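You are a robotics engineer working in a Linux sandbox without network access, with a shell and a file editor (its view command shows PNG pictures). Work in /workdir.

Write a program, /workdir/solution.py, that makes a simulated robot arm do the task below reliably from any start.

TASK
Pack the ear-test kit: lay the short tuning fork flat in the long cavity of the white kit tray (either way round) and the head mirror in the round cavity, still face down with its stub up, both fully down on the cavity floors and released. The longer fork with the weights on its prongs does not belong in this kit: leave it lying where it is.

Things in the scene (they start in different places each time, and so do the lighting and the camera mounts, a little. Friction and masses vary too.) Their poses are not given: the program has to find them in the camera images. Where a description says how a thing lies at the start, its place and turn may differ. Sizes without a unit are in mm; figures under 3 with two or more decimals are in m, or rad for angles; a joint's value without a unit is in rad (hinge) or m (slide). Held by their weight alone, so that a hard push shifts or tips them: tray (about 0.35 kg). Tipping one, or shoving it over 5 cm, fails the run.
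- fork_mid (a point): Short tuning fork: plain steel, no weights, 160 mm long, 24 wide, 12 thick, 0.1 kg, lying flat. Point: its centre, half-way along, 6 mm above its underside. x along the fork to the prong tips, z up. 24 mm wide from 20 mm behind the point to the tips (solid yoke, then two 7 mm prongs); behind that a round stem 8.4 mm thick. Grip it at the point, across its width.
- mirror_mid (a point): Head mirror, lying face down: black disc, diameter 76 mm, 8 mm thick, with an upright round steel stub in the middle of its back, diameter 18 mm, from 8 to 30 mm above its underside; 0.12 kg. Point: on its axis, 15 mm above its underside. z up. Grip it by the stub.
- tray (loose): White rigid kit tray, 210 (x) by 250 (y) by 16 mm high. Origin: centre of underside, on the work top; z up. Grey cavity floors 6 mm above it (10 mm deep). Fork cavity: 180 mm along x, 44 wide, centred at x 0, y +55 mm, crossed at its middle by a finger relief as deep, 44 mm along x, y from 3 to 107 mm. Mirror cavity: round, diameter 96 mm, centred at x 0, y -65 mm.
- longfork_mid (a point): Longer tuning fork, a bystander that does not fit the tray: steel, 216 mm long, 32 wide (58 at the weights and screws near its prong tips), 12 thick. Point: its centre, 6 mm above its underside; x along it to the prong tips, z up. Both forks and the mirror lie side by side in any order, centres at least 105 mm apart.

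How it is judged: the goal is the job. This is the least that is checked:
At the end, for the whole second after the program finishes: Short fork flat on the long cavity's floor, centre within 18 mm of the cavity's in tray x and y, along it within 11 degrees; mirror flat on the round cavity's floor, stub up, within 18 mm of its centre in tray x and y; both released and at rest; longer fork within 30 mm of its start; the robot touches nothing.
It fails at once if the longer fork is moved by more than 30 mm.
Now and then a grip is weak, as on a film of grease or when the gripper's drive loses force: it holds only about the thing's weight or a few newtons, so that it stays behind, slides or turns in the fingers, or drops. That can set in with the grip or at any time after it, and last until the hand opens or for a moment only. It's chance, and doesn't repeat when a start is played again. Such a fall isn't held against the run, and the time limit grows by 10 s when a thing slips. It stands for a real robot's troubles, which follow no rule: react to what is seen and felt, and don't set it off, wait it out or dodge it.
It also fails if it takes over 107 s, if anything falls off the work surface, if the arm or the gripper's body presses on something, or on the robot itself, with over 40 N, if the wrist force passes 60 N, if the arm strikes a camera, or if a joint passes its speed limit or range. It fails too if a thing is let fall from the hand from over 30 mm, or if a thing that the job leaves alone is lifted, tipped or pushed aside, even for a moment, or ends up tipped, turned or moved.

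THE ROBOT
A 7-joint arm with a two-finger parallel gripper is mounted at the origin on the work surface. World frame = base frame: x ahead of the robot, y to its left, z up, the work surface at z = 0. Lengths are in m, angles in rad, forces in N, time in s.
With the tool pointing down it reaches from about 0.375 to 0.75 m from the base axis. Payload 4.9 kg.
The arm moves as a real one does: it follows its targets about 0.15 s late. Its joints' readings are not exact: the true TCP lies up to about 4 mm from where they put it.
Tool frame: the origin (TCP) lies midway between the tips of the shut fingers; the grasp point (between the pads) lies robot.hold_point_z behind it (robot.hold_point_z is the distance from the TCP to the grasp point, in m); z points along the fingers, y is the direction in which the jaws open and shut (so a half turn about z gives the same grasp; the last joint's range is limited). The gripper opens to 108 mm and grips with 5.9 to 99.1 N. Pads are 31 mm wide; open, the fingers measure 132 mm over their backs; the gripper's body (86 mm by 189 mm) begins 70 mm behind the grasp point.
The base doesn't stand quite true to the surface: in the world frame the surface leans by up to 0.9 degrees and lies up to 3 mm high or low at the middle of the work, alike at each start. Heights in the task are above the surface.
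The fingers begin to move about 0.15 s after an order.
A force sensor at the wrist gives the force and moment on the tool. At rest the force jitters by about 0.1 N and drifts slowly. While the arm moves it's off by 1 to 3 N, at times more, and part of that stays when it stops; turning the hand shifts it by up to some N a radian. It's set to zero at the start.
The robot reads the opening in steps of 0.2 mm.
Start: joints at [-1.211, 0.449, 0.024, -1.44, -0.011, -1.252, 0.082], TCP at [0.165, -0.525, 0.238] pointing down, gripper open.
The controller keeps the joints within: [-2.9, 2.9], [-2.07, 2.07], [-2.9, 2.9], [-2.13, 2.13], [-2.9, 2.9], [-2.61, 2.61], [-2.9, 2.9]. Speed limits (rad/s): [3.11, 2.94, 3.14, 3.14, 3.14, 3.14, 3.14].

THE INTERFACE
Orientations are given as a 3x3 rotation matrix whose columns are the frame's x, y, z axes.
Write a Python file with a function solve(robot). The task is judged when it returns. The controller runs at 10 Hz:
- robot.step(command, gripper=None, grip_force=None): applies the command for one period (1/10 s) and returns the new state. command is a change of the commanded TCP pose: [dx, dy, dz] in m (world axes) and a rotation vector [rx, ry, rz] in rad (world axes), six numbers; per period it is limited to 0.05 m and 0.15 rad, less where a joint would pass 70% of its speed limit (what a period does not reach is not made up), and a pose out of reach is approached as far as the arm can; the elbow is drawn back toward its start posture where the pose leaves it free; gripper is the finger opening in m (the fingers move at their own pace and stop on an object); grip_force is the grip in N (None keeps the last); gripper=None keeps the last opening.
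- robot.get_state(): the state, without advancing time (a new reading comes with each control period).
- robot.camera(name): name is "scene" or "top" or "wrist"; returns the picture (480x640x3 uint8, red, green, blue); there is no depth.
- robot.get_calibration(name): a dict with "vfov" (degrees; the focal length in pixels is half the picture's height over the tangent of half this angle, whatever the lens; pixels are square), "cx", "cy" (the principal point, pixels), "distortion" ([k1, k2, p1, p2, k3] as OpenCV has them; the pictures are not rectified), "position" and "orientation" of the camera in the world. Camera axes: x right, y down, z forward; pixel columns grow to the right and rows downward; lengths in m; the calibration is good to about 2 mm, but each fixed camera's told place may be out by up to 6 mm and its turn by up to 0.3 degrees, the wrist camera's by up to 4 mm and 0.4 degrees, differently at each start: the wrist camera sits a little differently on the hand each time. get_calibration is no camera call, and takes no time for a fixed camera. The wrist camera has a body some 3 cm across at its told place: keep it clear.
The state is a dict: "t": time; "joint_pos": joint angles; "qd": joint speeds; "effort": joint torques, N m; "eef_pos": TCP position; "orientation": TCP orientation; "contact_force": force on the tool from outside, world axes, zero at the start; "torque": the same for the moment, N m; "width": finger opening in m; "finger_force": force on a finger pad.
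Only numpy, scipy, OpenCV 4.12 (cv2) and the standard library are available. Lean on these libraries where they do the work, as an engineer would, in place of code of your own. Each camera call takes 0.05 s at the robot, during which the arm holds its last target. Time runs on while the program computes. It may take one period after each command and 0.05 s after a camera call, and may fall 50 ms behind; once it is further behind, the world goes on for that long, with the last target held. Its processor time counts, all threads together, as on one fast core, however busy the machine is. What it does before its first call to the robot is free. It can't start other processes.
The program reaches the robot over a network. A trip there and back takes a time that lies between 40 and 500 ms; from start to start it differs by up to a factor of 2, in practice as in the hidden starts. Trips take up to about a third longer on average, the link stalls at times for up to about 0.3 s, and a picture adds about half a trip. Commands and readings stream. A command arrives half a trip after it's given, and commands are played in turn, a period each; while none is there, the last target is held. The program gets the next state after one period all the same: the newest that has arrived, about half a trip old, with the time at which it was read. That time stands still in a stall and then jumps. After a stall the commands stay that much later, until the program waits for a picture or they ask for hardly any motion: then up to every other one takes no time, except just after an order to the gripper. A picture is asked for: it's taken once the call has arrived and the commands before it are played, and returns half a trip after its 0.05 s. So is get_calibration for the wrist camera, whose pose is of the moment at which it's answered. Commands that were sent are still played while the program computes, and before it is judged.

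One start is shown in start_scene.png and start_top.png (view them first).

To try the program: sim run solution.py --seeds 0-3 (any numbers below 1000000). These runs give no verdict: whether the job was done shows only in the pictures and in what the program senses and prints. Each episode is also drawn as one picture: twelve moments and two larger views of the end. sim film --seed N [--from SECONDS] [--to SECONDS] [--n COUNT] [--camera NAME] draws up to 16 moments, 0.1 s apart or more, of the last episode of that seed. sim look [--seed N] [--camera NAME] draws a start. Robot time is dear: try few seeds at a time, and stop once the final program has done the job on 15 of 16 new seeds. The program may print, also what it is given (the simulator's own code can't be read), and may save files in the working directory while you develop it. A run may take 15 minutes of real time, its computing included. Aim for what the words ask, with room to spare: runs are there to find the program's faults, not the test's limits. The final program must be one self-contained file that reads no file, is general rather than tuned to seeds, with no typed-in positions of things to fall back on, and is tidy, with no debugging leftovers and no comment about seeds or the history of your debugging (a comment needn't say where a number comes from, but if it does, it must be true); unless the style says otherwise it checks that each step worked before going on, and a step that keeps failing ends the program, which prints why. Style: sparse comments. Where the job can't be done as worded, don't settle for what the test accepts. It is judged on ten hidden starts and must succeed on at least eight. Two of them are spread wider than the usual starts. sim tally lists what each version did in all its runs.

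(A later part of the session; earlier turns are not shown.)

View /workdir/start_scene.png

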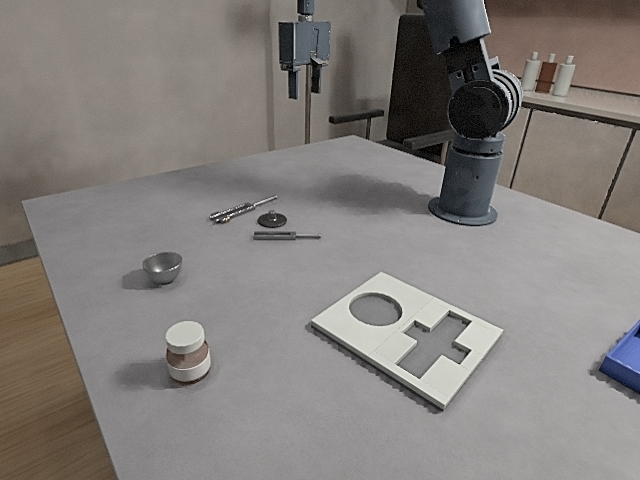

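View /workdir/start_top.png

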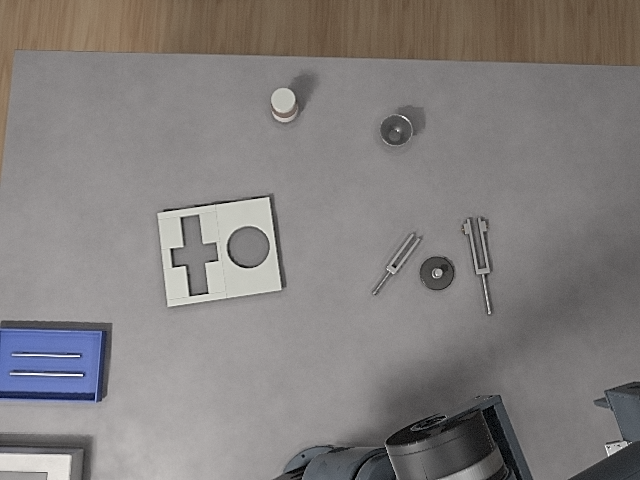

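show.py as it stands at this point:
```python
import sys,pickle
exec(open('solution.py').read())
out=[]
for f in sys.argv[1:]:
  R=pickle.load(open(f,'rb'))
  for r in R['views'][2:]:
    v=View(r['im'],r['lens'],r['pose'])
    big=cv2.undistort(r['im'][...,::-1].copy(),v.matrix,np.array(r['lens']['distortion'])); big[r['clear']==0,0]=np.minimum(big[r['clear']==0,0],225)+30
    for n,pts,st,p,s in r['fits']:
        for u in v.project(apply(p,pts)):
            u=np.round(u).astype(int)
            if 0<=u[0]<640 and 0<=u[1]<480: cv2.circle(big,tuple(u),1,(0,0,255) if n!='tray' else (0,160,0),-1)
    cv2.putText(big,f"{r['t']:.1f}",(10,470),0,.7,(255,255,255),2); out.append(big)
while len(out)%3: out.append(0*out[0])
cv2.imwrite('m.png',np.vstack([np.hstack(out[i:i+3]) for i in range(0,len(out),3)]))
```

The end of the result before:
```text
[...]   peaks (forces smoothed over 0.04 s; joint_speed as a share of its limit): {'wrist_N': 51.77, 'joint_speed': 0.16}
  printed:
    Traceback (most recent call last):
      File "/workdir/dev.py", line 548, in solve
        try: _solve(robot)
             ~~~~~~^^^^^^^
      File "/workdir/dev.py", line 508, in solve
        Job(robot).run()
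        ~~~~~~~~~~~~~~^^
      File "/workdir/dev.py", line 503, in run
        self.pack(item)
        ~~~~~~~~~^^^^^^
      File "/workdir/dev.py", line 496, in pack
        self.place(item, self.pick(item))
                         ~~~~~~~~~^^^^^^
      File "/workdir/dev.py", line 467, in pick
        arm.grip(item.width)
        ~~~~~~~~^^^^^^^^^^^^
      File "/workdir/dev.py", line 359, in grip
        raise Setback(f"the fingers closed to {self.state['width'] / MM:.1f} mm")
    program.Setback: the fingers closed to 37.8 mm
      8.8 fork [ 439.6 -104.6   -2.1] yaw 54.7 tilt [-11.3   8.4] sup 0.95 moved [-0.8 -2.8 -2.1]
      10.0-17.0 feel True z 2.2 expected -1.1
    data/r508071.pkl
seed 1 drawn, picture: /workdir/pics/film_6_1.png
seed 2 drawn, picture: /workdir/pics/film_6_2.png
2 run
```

```bash
cd /workdir; python3 show.py data/r527828.pkl data/r508071.pkl; python3 -c "
import pickle,numpy as np
np.set_printoptions(precision=1,suppress=True)
for f,a,b in(('r508071',14,19),('r527828',49,53)):
  for T,s in pickle.load(open(f'data/{f}.pkl','rb'))['log']:
    if a<s['t']<b: print(round(s['t'],2),T[:3,3]*1e3,s['eef_pos']*1e3,s['contact_force'],round(s['width']*1e3,1),round(s['finger_force'],1))"
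```

View /workdir/m.png

```text
14.05 [ 439.6 -104.6    7.5] [ 439.6 -104.8   10.1] [-0.2  0.6  0.2] 38.1 0.0
14.15 [ 439.6 -104.6    7.3] [ 439.6 -104.8   10. ] [-0.3  0.6  0. ] 38.1 0.0
14.18 [ 439.6 -104.6    7.2] [ 439.6 -104.8    9.9] [-0.4  0.6  0. ] 38.1 0.0
14.26 [ 439.6 -104.6    7.1] [ 439.7 -104.8    9.5] [-0.3  0.6  0.1] 38.1 0.0
14.36 [ 439.6 -104.6    6.7] [ 439.6 -104.8    8.8] [-0.4  0.5  0.2] 38.1 0.0
14.47 [ 439.6 -104.6    6. ] [ 439.5 -104.8    8.2] [-0.5  0.7  0.1] 38.1 0.0
14.57 [ 439.6 -104.6    5.4] [ 439.6 -104.8    7.8] [-0.3  0.7  0.1] 38.1 0.0
14.78 [ 439.6 -104.6    5. ] [ 439.6 -104.8    7.7] [-0.4  0.6  0.2] 38.1 0.0
14.85 [ 439.6 -104.6    4.9] [ 439.6 -104.8    7.6] [-0.4  0.7  0.1] 38.1 0.0
14.95 [ 439.6 -104.6    4.8] [ 439.6 -104.8    7.5] [-0.4  0.8  0.1] 38.1 0.0
15.07 [ 439.6 -104.6    4.7] [ 439.6 -104.8    7.3] [-0.5  0.8  0.1] 38.1 0.0
15.18 [ 439.6 -104.6    4.5] [ 439.6 -104.8    7.1] [-0.6  0.9  0. ] 38.1 0.0
15.28 [ 439.6 -104.6    4.3] [ 439.7 -104.8    6.6] [-0.6  0.7  0. ] 38.1 0.0
15.38 [ 439.6 -104.6    3.8] [ 439.6 -104.8    5.9] [-0.5  0.9  0.1] 38.1 0.0
15.47 [ 439.6 -104.6    3.1] [ 439.5 -104.8    5.4] [-0.6  0.7  0.4] 38.1 0.0
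15.53 [ 439.6 -104.6    2.6] [ 439.6 -104.8    5.3] [-0.5  0.7  0.4] 38.1 0.0
15.63 [ 439.6 -104.6    2.5] [ 439.6 -104.8    5.1] [-0.6  0.9  0.4] 38.1 0.0
15.74 [ 439.6 -104.6    2.3] [ 439.6 -104.8    5. ] [-0.4  0.8  0.3] 38.1 0.0
15.84 [ 439.6 -104.6    2.2] [ 439.6 -104.8    4.9] [-0.5  0.7  0.4] 38.1 0.0
15.93 [ 439.6 -104.6    2.1] [ 439.6 -104.8    4.8] [-0.5  0.7  0.4] 38.1 0.0
16.02 [ 439.6 -104.6    2. ] [ 439.6 -104.8    4.6] [-0.6  0.7  0.4] 38.1 0.0
16.12 [ 439.6 -104.6    1.8] [ 439.6 -104.8    4.2] [-0.5  0.8  0.3] 38.1 0.0
16.23 [ 439.6 -104.6    1.4] [ 439.6 -104.8    3.7] [-0.5  0.6  0.5] 38.1 0.0
16.32 [ 439.6 -104.6    0.9] [ 439.6 -104.8    3.1] [-0.2  0.7  0.3] 38.1 0.0
16.46 [ 439.6 -104.6    0.3] [ 439.6 -104.8    2.7] [-0.6  0.8  0.1] 38.1 0.0
16.55 [ 439.6 -104.6   -0.1] [ 439.6 -104.8    2.5] [-0.2  0.6  0.2] 38.1 0.0
16.65 [ 439.6 -104.6   -0.3] [ 439.6 -104.8    2.4] [-0.4  0.7  0.2] 38.1 0.0
16.75 [ 439.6 -104.6   -0.4] [ 439.6 -104.8    2.3] [-1.   1.   2.7] 38.1 1.3
16.79 [ 439.6 -104.6   -0.5] [ 439.6 -104.8    2.3] [-1.   1.1  3.5] 38.1 1.7
16.98 [ 439.6 -104.6   -0.5] [ 439.6 -104.8    2.3] [-2.8  2.1 11.6] 38.1 5.7
17.04 [ 439.6 -104.6    2.3] [ 439.7 -104.8    2.2] [-3.7  2.7 16.1] 37.8 8.0
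17.14 [ 439.6 -104.6    3.8] [ 439.7 -104.8    2.2] [-5.6  4.4 26.3] 37.8 13.1
17.2 [ 439.6 -104.6    3.8] [ 439.7 -104.8    2.1] [-7.1  5.2 32.8] 37.8 16.4
17.24 [ 439.6 -104.6    3.8] [ 439.7 -104.8    2.1] [-8.2  5.8 36.9] 37.8 18.4
49.05 [587.1 232.9 120. ] [587.2 232.7 120.2] [ 0.5  1.9 -1.1] 17.4 19.6
49.15 [587.2 232.9 116.8] [587.2 232.6 120.2] [ 0.2  1.8 -1.2] 17.4 19.6
49.23 [587.3 232.9 108.5] [587.2 232.6 120.2] [ 0.3  1.9 -1.2] 17.4 19.6
49.33 [587.4 233.   96.7] [587.2 232.7 120.2] [ 0.4  1.8 -1.2] 17.4 19.6
49.43 [587.6 233.1  83.1] [587.2 232.7 120.2] [ 0.5  1.6 -1.1] 17.4 19.6
49.56 [587.7 233.1  69.6] [587.2 232.7 120.2] [ 0.4  1.8 -1.1] 17.4 19.6
49.66 [587.9 233.2  57.7] [587.1 232.8 120.2] [ 0.3  1.9 -1. ] 17.4 19.6
49.76 [587.9 233.2  49.4] [587.1 232.6 119.3] [-0.1  1.3 -0.7] 17.4 19.6
49.86 [588.  233.2  46.2] [588.1 233.  115.4] [ 0.7  2.  -0.3] 17.4 19.6
49.88 [588.  233.2  46.2] [588.  233.  113.7] [ 0.5  2.4 -1. ] 17.4 19.6
49.98 [588.  233.2  46.2] [587.  232.6 108.9] [-0.3  1.6 -1.2] 17.4 19.6
50.08 [588.  233.2  46.2] [587.9 233.2 104.2] [ 0.9  2.5 -0.2] 17.4 19.6
50.23 [588.  233.2  46.2] [587.9 232.9  87.7] [ 0.6  1.8 -0.9] 17.4 19.6
50.37 [588.  233.2  46.2] [587.4 232.8  68.2] [-0.   1.8 -1.2] 17.4 19.6
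50.47 [588.  233.2  46.2] [587.4 232.8  57. ] [ 0.3  1.8 -1.2] 17.4 19.6
50.54 [588.  233.2  46.2] [587.4 232.8  51. ] [ 0.4  2.  -1.7] 17.4 19.6
50.64 [588.  233.2  46.2] [587.6 232.9  47.2] [ 0.3  2.  -1.7] 17.4 19.6
50.73 [588.  233.2  45.4] [587.7 232.9  46.6] [ 0.4  1.8 -1.1] 17.4 19.6
50.82 [588.  233.2  44.6] [587.6 232.9  46.6] [ 0.3  1.8 -1. ] 17.4 19.6
50.92 [588.  233.2  43.8] [587.9 232.9  46.8] [ 0.5  1.9 -0.9] 17.4 19.6
50.95 [588.  233.2  43.8] [587.9 233.   46.8] [ 0.4  1.8 -1.1] 17.4 19.6
51.02 [588.  233.2  43.8] [588.  233.   46.7] [ 0.5  1.9 -1. ] 17.4 19.6
51.12 [588.  233.2  43.8] [588.  233.   46.5] [ 0.3  2.1 -1.3] 17.4 19.6
51.37 [588.  233.2  43.7] [588.  233.   46.4] [ 0.4  1.9 -1. ] 17.4 19.6
51.47 [588.  233.2  43.6] [588.  233.   46.2] [ 0.2  2.1 -1.1] 17.4 19.6
51.57 [588.  233.2  43.4] [588.  233.   45.5] [ 0.3  1.9 -1.1] 17.4 19.6
51.62 [588.  233.2  42.7] [588.  233.   45.1] [ 0.1  2.  -1. ] 17.4 19.6
51.72 [588.  233.2  42.3] [587.9 233.   44.3] [ 0.4  2.1 -1.3] 17.4 19.6
51.86 [588.  233.2  41.5] [587.9 233.   43.9] [ 0.3  2.  -1.1] 17.4 19.6
51.96 [588.  233.2  41.1] [588. 233.  44.] [ 0.2  2.1 -1. ] 17.4 19.6
52.06 [588.  233.2  41.1] [588. 233.  44.] [ 0.2  2.1 -1.3] 17.4 19.6
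52.16 [588.  233.2  41.1] [588.  233.   43.9] [ 0.4  2.3 -1.1] 17.4 19.6
52.24 [588.  233.2  41.1] [588.  233.   43.8] [ 0.2  2.  -1.1] 17.4 19.6
52.32 [588.  233.2  41. ] [588.  233.   43.6] [ 0.3  2.  -1.2] 17.4 19.6
52.42 [588.  233.2  40.8] [588.  233.   43.1] [ 0.3  2.1 -1. ] 17.4 19.6
52.55 [588.  233.2  40.3] [588.  233.   42.4] [ 0.5  2.  -0.9] 17.4 19.6
52.65 [588.  233.2  39.6] [588.  233.   41.7] [ 0.2  1.8 -1.1] 17.4 19.6
52.77 [588.  233.2  38.9] [588.  233.   41.3] [ 0.4  2.  -1.1] 17.4 19.6
52.87 [588.  233.2  38.5] [588.  233.   41.2] [ 0.2  2.  -1. ] 17.4 19.6
52.96 [588.  233.2  38.4] [588.  233.   41.3] [ 0.3  2.  -1. ] 17.4 19.6
```

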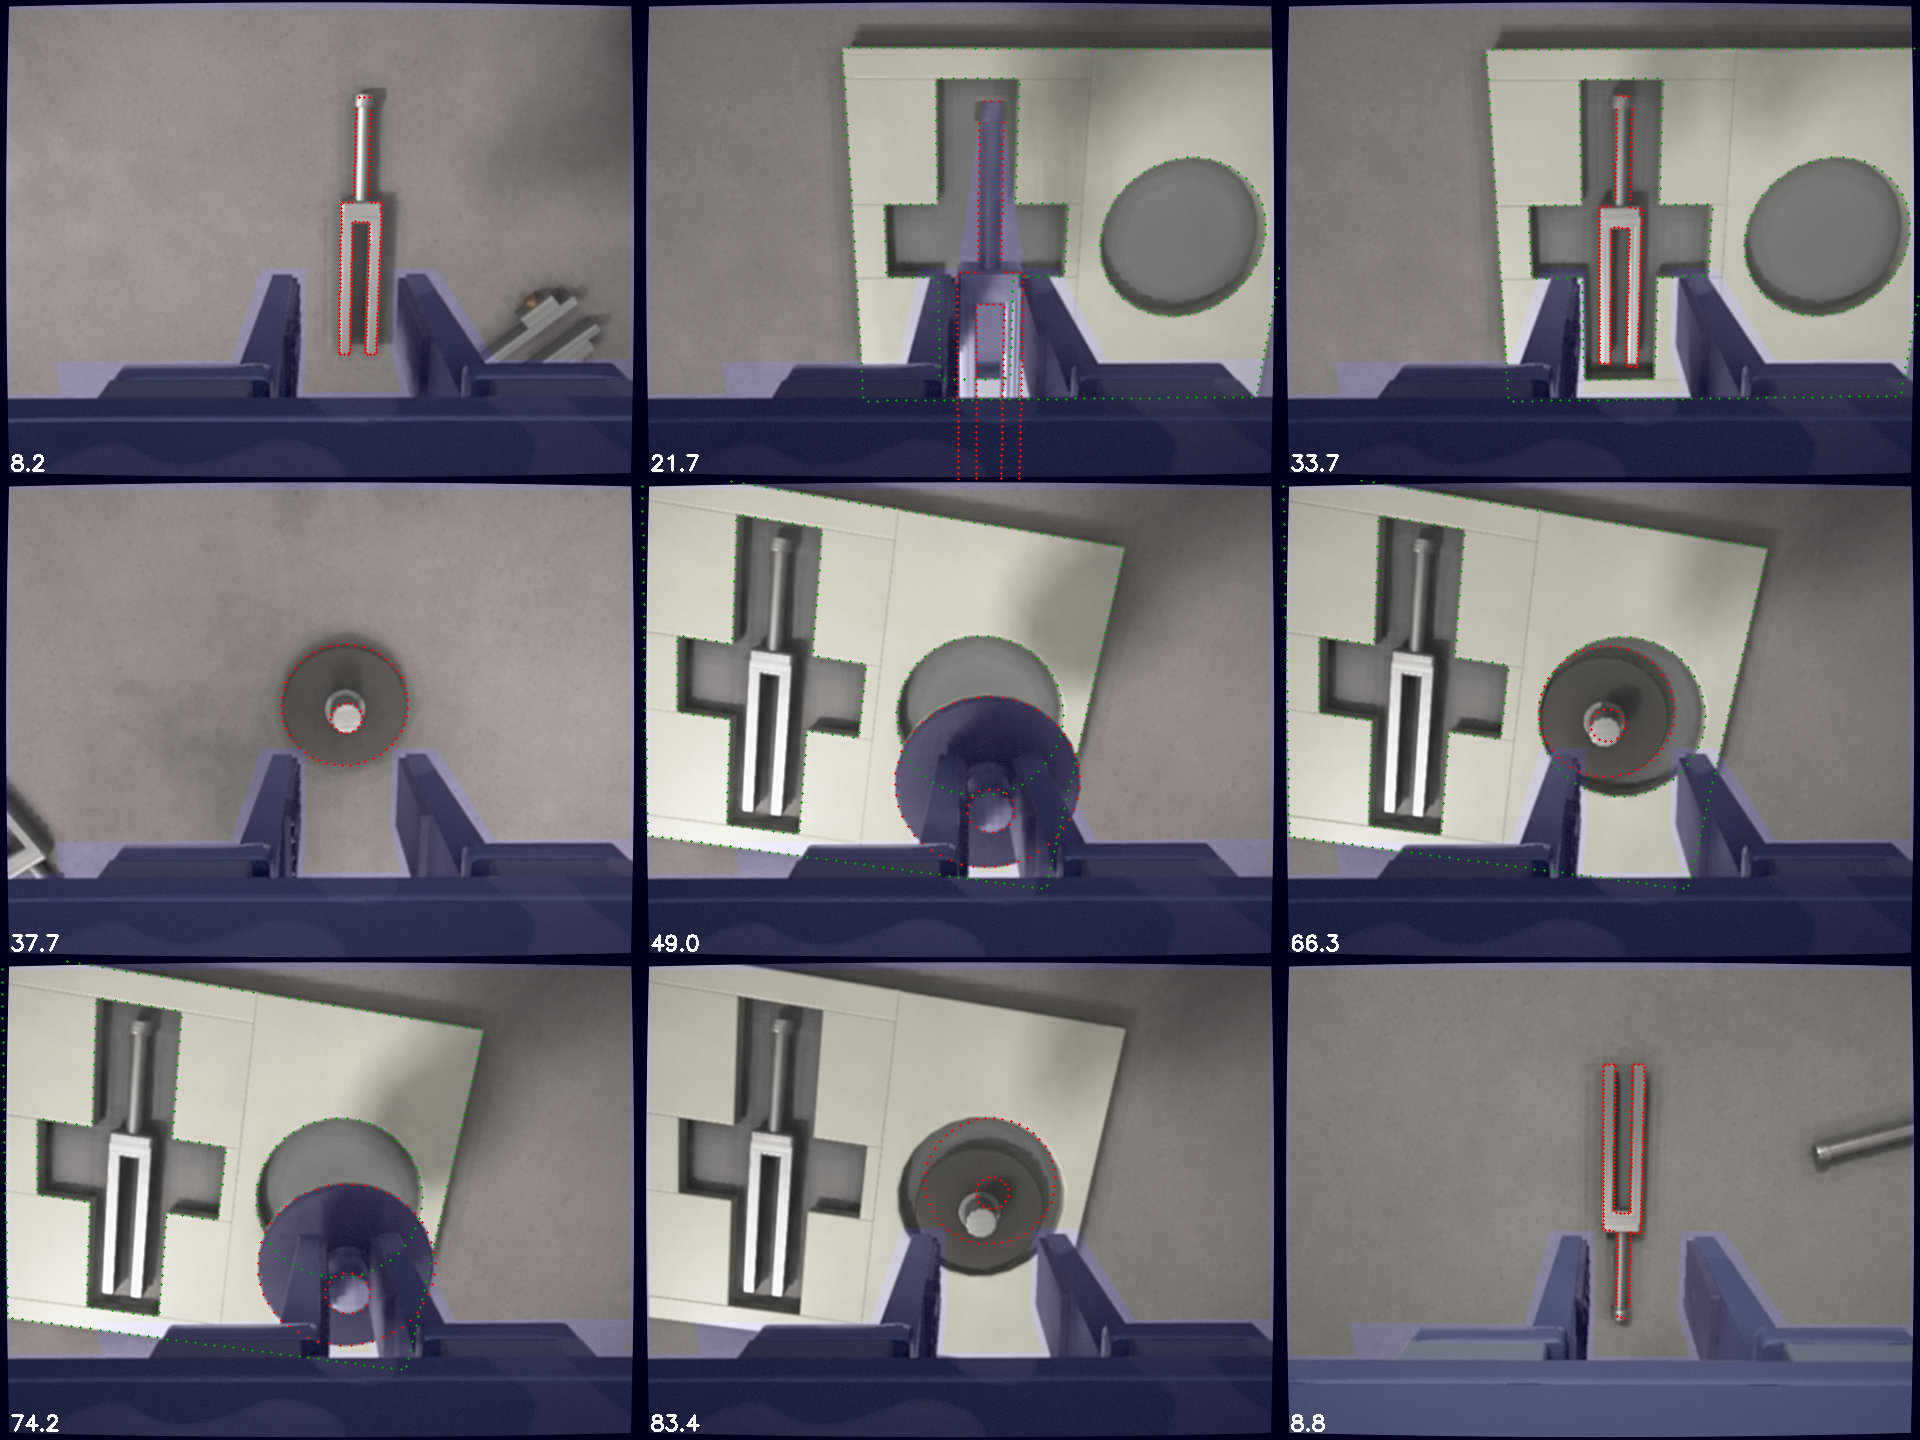

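```bash
cd /workdir; python3 -c "
import pickle,numpy as np
np.set_printoptions(precision=1,suppress=True)
for f,a,b in(('r527828',42,45),('r527828',56.5,66),('r527828',28.5,32)):
  for T,s in pickle.load(open(f'data/{f}.pkl','rb'))['log'][::2]:
    if a<s['t']<b: print(round(s['t'],2),T[:3,3]*1e3,s['eef_pos']*1e3,s['contact_force'],s['torque']*100,round(s['width']*1e3,1),round(s['finger_force'],1))
  print()"; sim film --seed 1 --from 56 --to 66 --n 12 --camera wrist
```

```text
42.05 [ 507.1 -421.9   13.1] [ 507.4 -422.3   15.6] [0.6 0.9 0.3] [ 0.3 -1.1  1.2] 38.1 0.0
42.24 [ 507.1 -421.9   13.1] [ 507.3 -422.2   14.6] [0.3 0.7 0.3] [ 1.  -0.9  1.6] 38.1 0.0
42.44 [ 507.1 -421.9   13.1] [ 507.2 -422.1   13.8] [0.3 0.7 0.4] [ 0.8 -1.3  0.6] 38.1 0.0
42.62 [ 507.1 -421.9   13.1] [ 507.1 -422.1   13.6] [0.4 0.8 0.2] [ 1.5 -2.2  1. ] 38.1 0.0
42.78 [ 507.1 -421.9   13.1] [ 507.1 -422.1   13.3] [ 0.5  0.4 -0. ] [ 1.  -2.   1.6] 38.1 0.0
42.88 [ 507.1 -421.9   13.1] [ 507.1 -422.1   13.2] [ 0.4  0.6 -0.1] [ 1.3 -0.6  0.8] 38.1 0.0
43.17 [ 507.1 -421.9   13.1] [ 507.  -422.    12.8] [0.3 0.9 0.3] [ 1.7 -1.1  1.1] 38.1 0.0
43.44 [ 507.1 -421.9   13.1] [ 507.  -422.    12.8] [0.2 1.  0.1] [ 1.1 -0.8  0.9] 34.3 0.0
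43.64 [ 507.1 -421.9   13.1] [ 507.1 -422.    13.1] [ 0.5  0.7 -0.6] [-0.7 -2.7  1. ] 17.4 20.0
43.83 [ 507.1 -421.9   19. ] [ 507.1 -422.    13.1] [ 0.4  0.9 -0.6] [ 4.8 -0.2  2.2] 17.4 19.6
44.03 [ 507.1 -421.9   50. ] [ 507.1 -422.    13.2] [ 0.4  0.7 -0.7] [ 5.6 -3.7  2. ] 17.4 19.6
44.17 [ 507.1 -421.9   70. ] [ 507.1 -422.    13.2] [ 0.5  0.9 -0.6] [ 4.9 -1.7  2.1] 17.4 19.6
44.43 [ 507.9 -415.4   70.5] [ 507.2 -422.1   13.4] [ 0.8  0.6 -1.8] [-0.8 -4.3  1.5] 17.4 19.6
44.64 [ 510.2 -396.8   71.9] [ 506.3 -421.5   28.6] [ 0.7  1.1 -2.2] [ 0.6 -1.9  1.3] 17.4 19.6
44.76 [ 513.7 -367.9   74.1] [ 507.2 -422.5   47.8] [ 0.5  0.5 -1.4] [ 0.1 -2.5  1.6] 17.4 19.6

56.52 [588.  233.2  28.1] [588.2 233.1  30.7] [ 0.2  2.1 -1.4] [ 5.8 -2.3  4.7] 17.4 19.6
56.85 [588.  233.2  27.8] [588.2 233.1  30.2] [ 0.1  2.2 -1.1] [ 6.3 -2.5  3.4] 17.4 19.6
56.97 [588.  233.2  27.2] [588.2 233.1  29.7] [ 0.4  2.1 -1.1] [ 5.2 -2.1  4.3] 17.4 19.6
57.1 [588.  233.2  27.2] [588.1 233.1  29. ] [ 0.1  2.3 -1.2] [ 4.9 -2.3  4.1] 17.4 19.6
57.42 [588.  233.2  27. ] [588.  233.   28.2] [ 0.4  2.2 -1.3] [ 4.8 -1.8  3.2] 17.4 19.6
57.65 [588.  233.2  26.6] [588.  233.   27.7] [ 0.2  2.3 -1. ] [ 6.  -3.3  3.7] 17.4 19.6
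57.84 [588.  233.2  26.1] [588.  233.   27.4] [ 0.5  2.3 -1.1] [ 5.2 -3.2  3. ] 17.4 19.6
58.04 [588.  233.2  25.9] [587.9 233.   27.3] [ 0.3  2.5 -1. ] [ 6.  -3.3  3.6] 17.4 19.6
58.23 [588.  233.2  25.8] [587.9 233.   27.1] [ 0.2  2.3 -1.1] [ 5.4 -2.8  4.3] 17.4 19.6
58.41 [588.  233.2  25.5] [588.  233.   26.8] [ 0.5  2.3 -1.1] [ 4.9 -3.1  3.5] 17.4 19.6
58.64 [588.  233.2  25. ] [588.  233.1  26.2] [ 0.3  2.1 -1. ] [ 5.5 -2.6  3.6] 17.4 19.6
58.86 [588.  233.2  24.7] [588.  233.   26.1] [ 0.6  2.1 -1.4] [ 5.7 -2.   4.1] 17.4 19.6
58.95 [588.  233.2  24.6] [588. 233.  26.] [ 0.6  2.3 -1.1] [ 5.7 -2.8  2.9] 17.4 19.6
59.15 [588.  233.2  24.4] [588.1 233.   25.7] [ 0.3  2.2 -0.8] [5.5 0.6 3.8] 17.4 19.6
59.47 [588.  233.2  24.1] [588.3 233.   25.2] [0.5 1.7 2.1] [-0.2  1.6  3.9] 17.4 19.6
59.63 [588.  233.2  23.7] [588.2 233.   25. ] [0.9 1.8 2.1] [-1.7 -9.4  2.9] 17.4 19.6
59.83 [588.  233.2  23.5] [588.2 233.   24.9] [1.1 1.5 2. ] [ -5.7 -15.4   3.9] 17.4 19.6
60.02 [588.  233.2  23.4] [588.1 232.9  24.6] [1.  1.1 2.1] [ -9.6 -13.2   5. ] 17.4 19.6
60.24 [588.  233.2  23. ] [588.  233.   24.1] [0.5 1.1 2. ] [-11.5  -8.8   3.1] 17.4 19.6
60.47 [588.  233.2  22.5] [587.9 233.   23.7] [0.7 0.8 2. ] [-12.   -6.6   2.6] 17.4 19.6
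60.62 [588.  233.2  22.3] [588.  233.   23.6] [0.5 1.  1.7] [-13.2  -6.3   4. ] 17.4 19.6
60.74 [588.  233.2  22.2] [588.  233.   23.6] [0.4 1.1 2. ] [-12.   -5.1   2.5] 17.4 19.6
61.06 [588.  233.2  21.8] [588.  233.   22.9] [0.5 1.  2.1] [-9.6 -9.6  2.1] 17.4 19.6
61.17 [588.  233.2  21.4] [588.  233.   22.6] [0.7 1.2 2.1] [ -8.5 -10.    3.1] 17.4 19.6
61.47 [588.  233.2  21.1] [588.  233.   22.4] [0.5 1.1 2.2] [-6.7 -8.1  3.9] 17.4 19.6
61.61 [588.  233.2  21. ] [588.  233.   22.4] [0.4 1.  2.2] [-7.7 -7.2  3.1] 17.4 19.6
61.84 [588.  233.2  20.7] [588.  233.   21.8] [0.7 1.1 2.1] [-6.  -7.1  3.7] 17.4 19.6
62.07 [588.  233.2  20.2] [588.  233.1  21.5] [0.3 1.2 2.3] [-5.9 -7.6  2.6] 17.4 19.6
62.22 [588.  233.2  20. ] [588.  233.   21.2] [0.5 1.2 2.2] [-3.9 -6.2  3.2] 17.4 19.6
62.34 [588.  233.2  19.8] [588.  233.   21.2] [0.5 1.4 2.3] [-4.2 -6.6  3.3] 17.6 19.6
62.54 [588.  233.2  19.6] [588.  233.   20.8] [0.6 1.4 2.2] [-2.5 -5.7  3.1] 17.6 19.6
62.8 [588.  233.2  19.1] [588.  233.   20.4] [0.2 1.4 3.4] [ 3.  -0.9  3.9] 17.6 20.0
63.06 [588.  233.2  20.4] [588.  233.1  20.3] [-0.6  1.3  6.5] [ 8.5 17.6  2.8] 17.6 19.7
63.22 [588.  233.2  20.4] [588.1 233.1  20.3] [-0.7  1.3  7.1] [ 7.3 22.7  3.4] 17.6 19.7
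63.42 [588.  233.2  20.4] [588.1 233.1  20.3] [-1.3  1.3 10. ] [13.9 29.8  2.6] 17.6 20.3
63.62 [588.  233.2  20.4] [588.2 233.1  20.3] [-1.   1.4 11.6] [18.1 27.1  2.5] 17.6 19.6
63.87 [588.  233.2  20.4] [588.4 232.5  20.3] [ 1.6 -1.6 11.8] [-43.7 -28.3   2.1] 35.9 5.9
64.07 [588.  233.2  36. ] [588.5 232.3  20.4] [ 2.6 -2.4 11. ] [-61.9 -49.9   1.5] 37.8 5.5
64.17 [588.  233.2  70.2] [588.5 232.3  20.4] [ 2.4 -2.3 10.9] [-59.8 -50.4  -0.2] 37.8 5.5
64.46 [588.  233.2 104.4] [588.5 232.3  20.4] [ 2.7 -2.1 10.9] [-55.4 -49.7   0.6] 37.8 5.5
64.67 [588.  233.2 120. ] [586.3 232.   24.4] [ 0.5  1.9 -1.3] [3.5 1.6 4.2] 38.1 0.0
64.83 [587.9 233.2 120. ] [587.3 233.2  46.7] [0.1 3.  0.9] [ 5.1 -1.7  3.4] 38.1 0.0
65.07 [587.9 233.3 120. ] [587.8 233.2  80.9] [-0.   1.3 -0.8] [4.8 0.3 2.9] 38.1 0.0
65.25 [587.9 233.3 120. ] [588.4 233.4 108.2] [0.1 2.1 0.7] [4.9 0.3 3.3] 38.1 0.0

28.69 [561.6 350.1  14.7] [561.6 349.9  16.1] [ 0.5  1.7 -1.2] [ 4.8 -2.1  3.3] 23.8 20.0
28.89 [561.6 350.1  14.7] [561.6 349.9  16.1] [ 0.6  1.8 -1.2] [ 5.6 -3.7  3.7] 23.8 20.0
29.05 [561.6 350.1  14.6] [561.8 350.   15.9] [ 0.8  1.9 -1.3] [ 6.4 -2.2  3.5] 23.8 20.0
29.26 [561.6 350.1  14.1] [561.7 349.9  15.2] [ 0.6  1.9 -1.3] [ 6.  -3.2  3.1] 23.8 20.0
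29.48 [561.6 350.1  13.6] [561.7 349.9  14.9] [ 0.5  2.  -1.2] [ 5.4 -3.6  2.9] 23.8 20.0
29.67 [561.6 350.1  13.5] [561.7 349.9  14.8] [ 0.6  2.  -1.1] [ 6.6 -3.   2.3] 23.8 20.0
29.86 [561.6 350.1  13.4] [561.7 349.9  14.7] [ 0.6  2.  -1. ] [ 4.9 -2.7  1.4] 23.8 20.0
30.07 [561.6 350.1  13.1] [561.7 349.9  14.3] [0.  1.8 2.4] [ 3.5 20.7  3.7] 23.8 20.0
30.31 [561.6 350.1  14.3] [561.7 349.9  14.3] [-1.6  1.2  7.1] [-5.3 56.9  3.2] 23.8 20.0
30.43 [561.6 350.1  14.3] [561.7 349.9  14.3] [-1.6  1.1  7.5] [-4.5 61.   3.5] 23.8 20.0
30.7 [561.6 350.1  14.3] [561.7 349.9  14.3] [-2.   1.3  8.7] [-6.4 70.6  5.3] 23.8 20.0
30.83 [561.6 350.1  14.3] [561.8 349.9  14.3] [-1.8  1.   9.8] [-5.9 68.6  7.6] 23.8 20.0
31.08 [561.6 350.1  14.3] [561.8 349.9  14.1] [ 0.4  1.8 -0.9] [ 2.4 -0.3  2.7] 24.8 0.0
31.31 [561.6 350.1  18.8] [561.7 349.9  14.1] [0.4 1.8 0.1] [ 4.6 -2.6  3. ] 37.8 0.0
31.48 [561.6 350.1  47.7] [561.7 349.9  14.1] [0.5 1.9 0.2] [ 4.7 -1.5  2.1] 38.1 0.0
31.7 [561.6 350.1  86.6] [561.6 349.9  14.1] [0.2 1.8 0.3] [ 4.7 -2.   2.9] 38.1 0.0
31.88 [561.6 350.1 115.5] [561.3 349.6  14.6] [ 0.2  2.  -0.2] [ 4.9 -1.6  2.4] 38.1 0.0

picture: /workdir/pics/part_0_1.png
```

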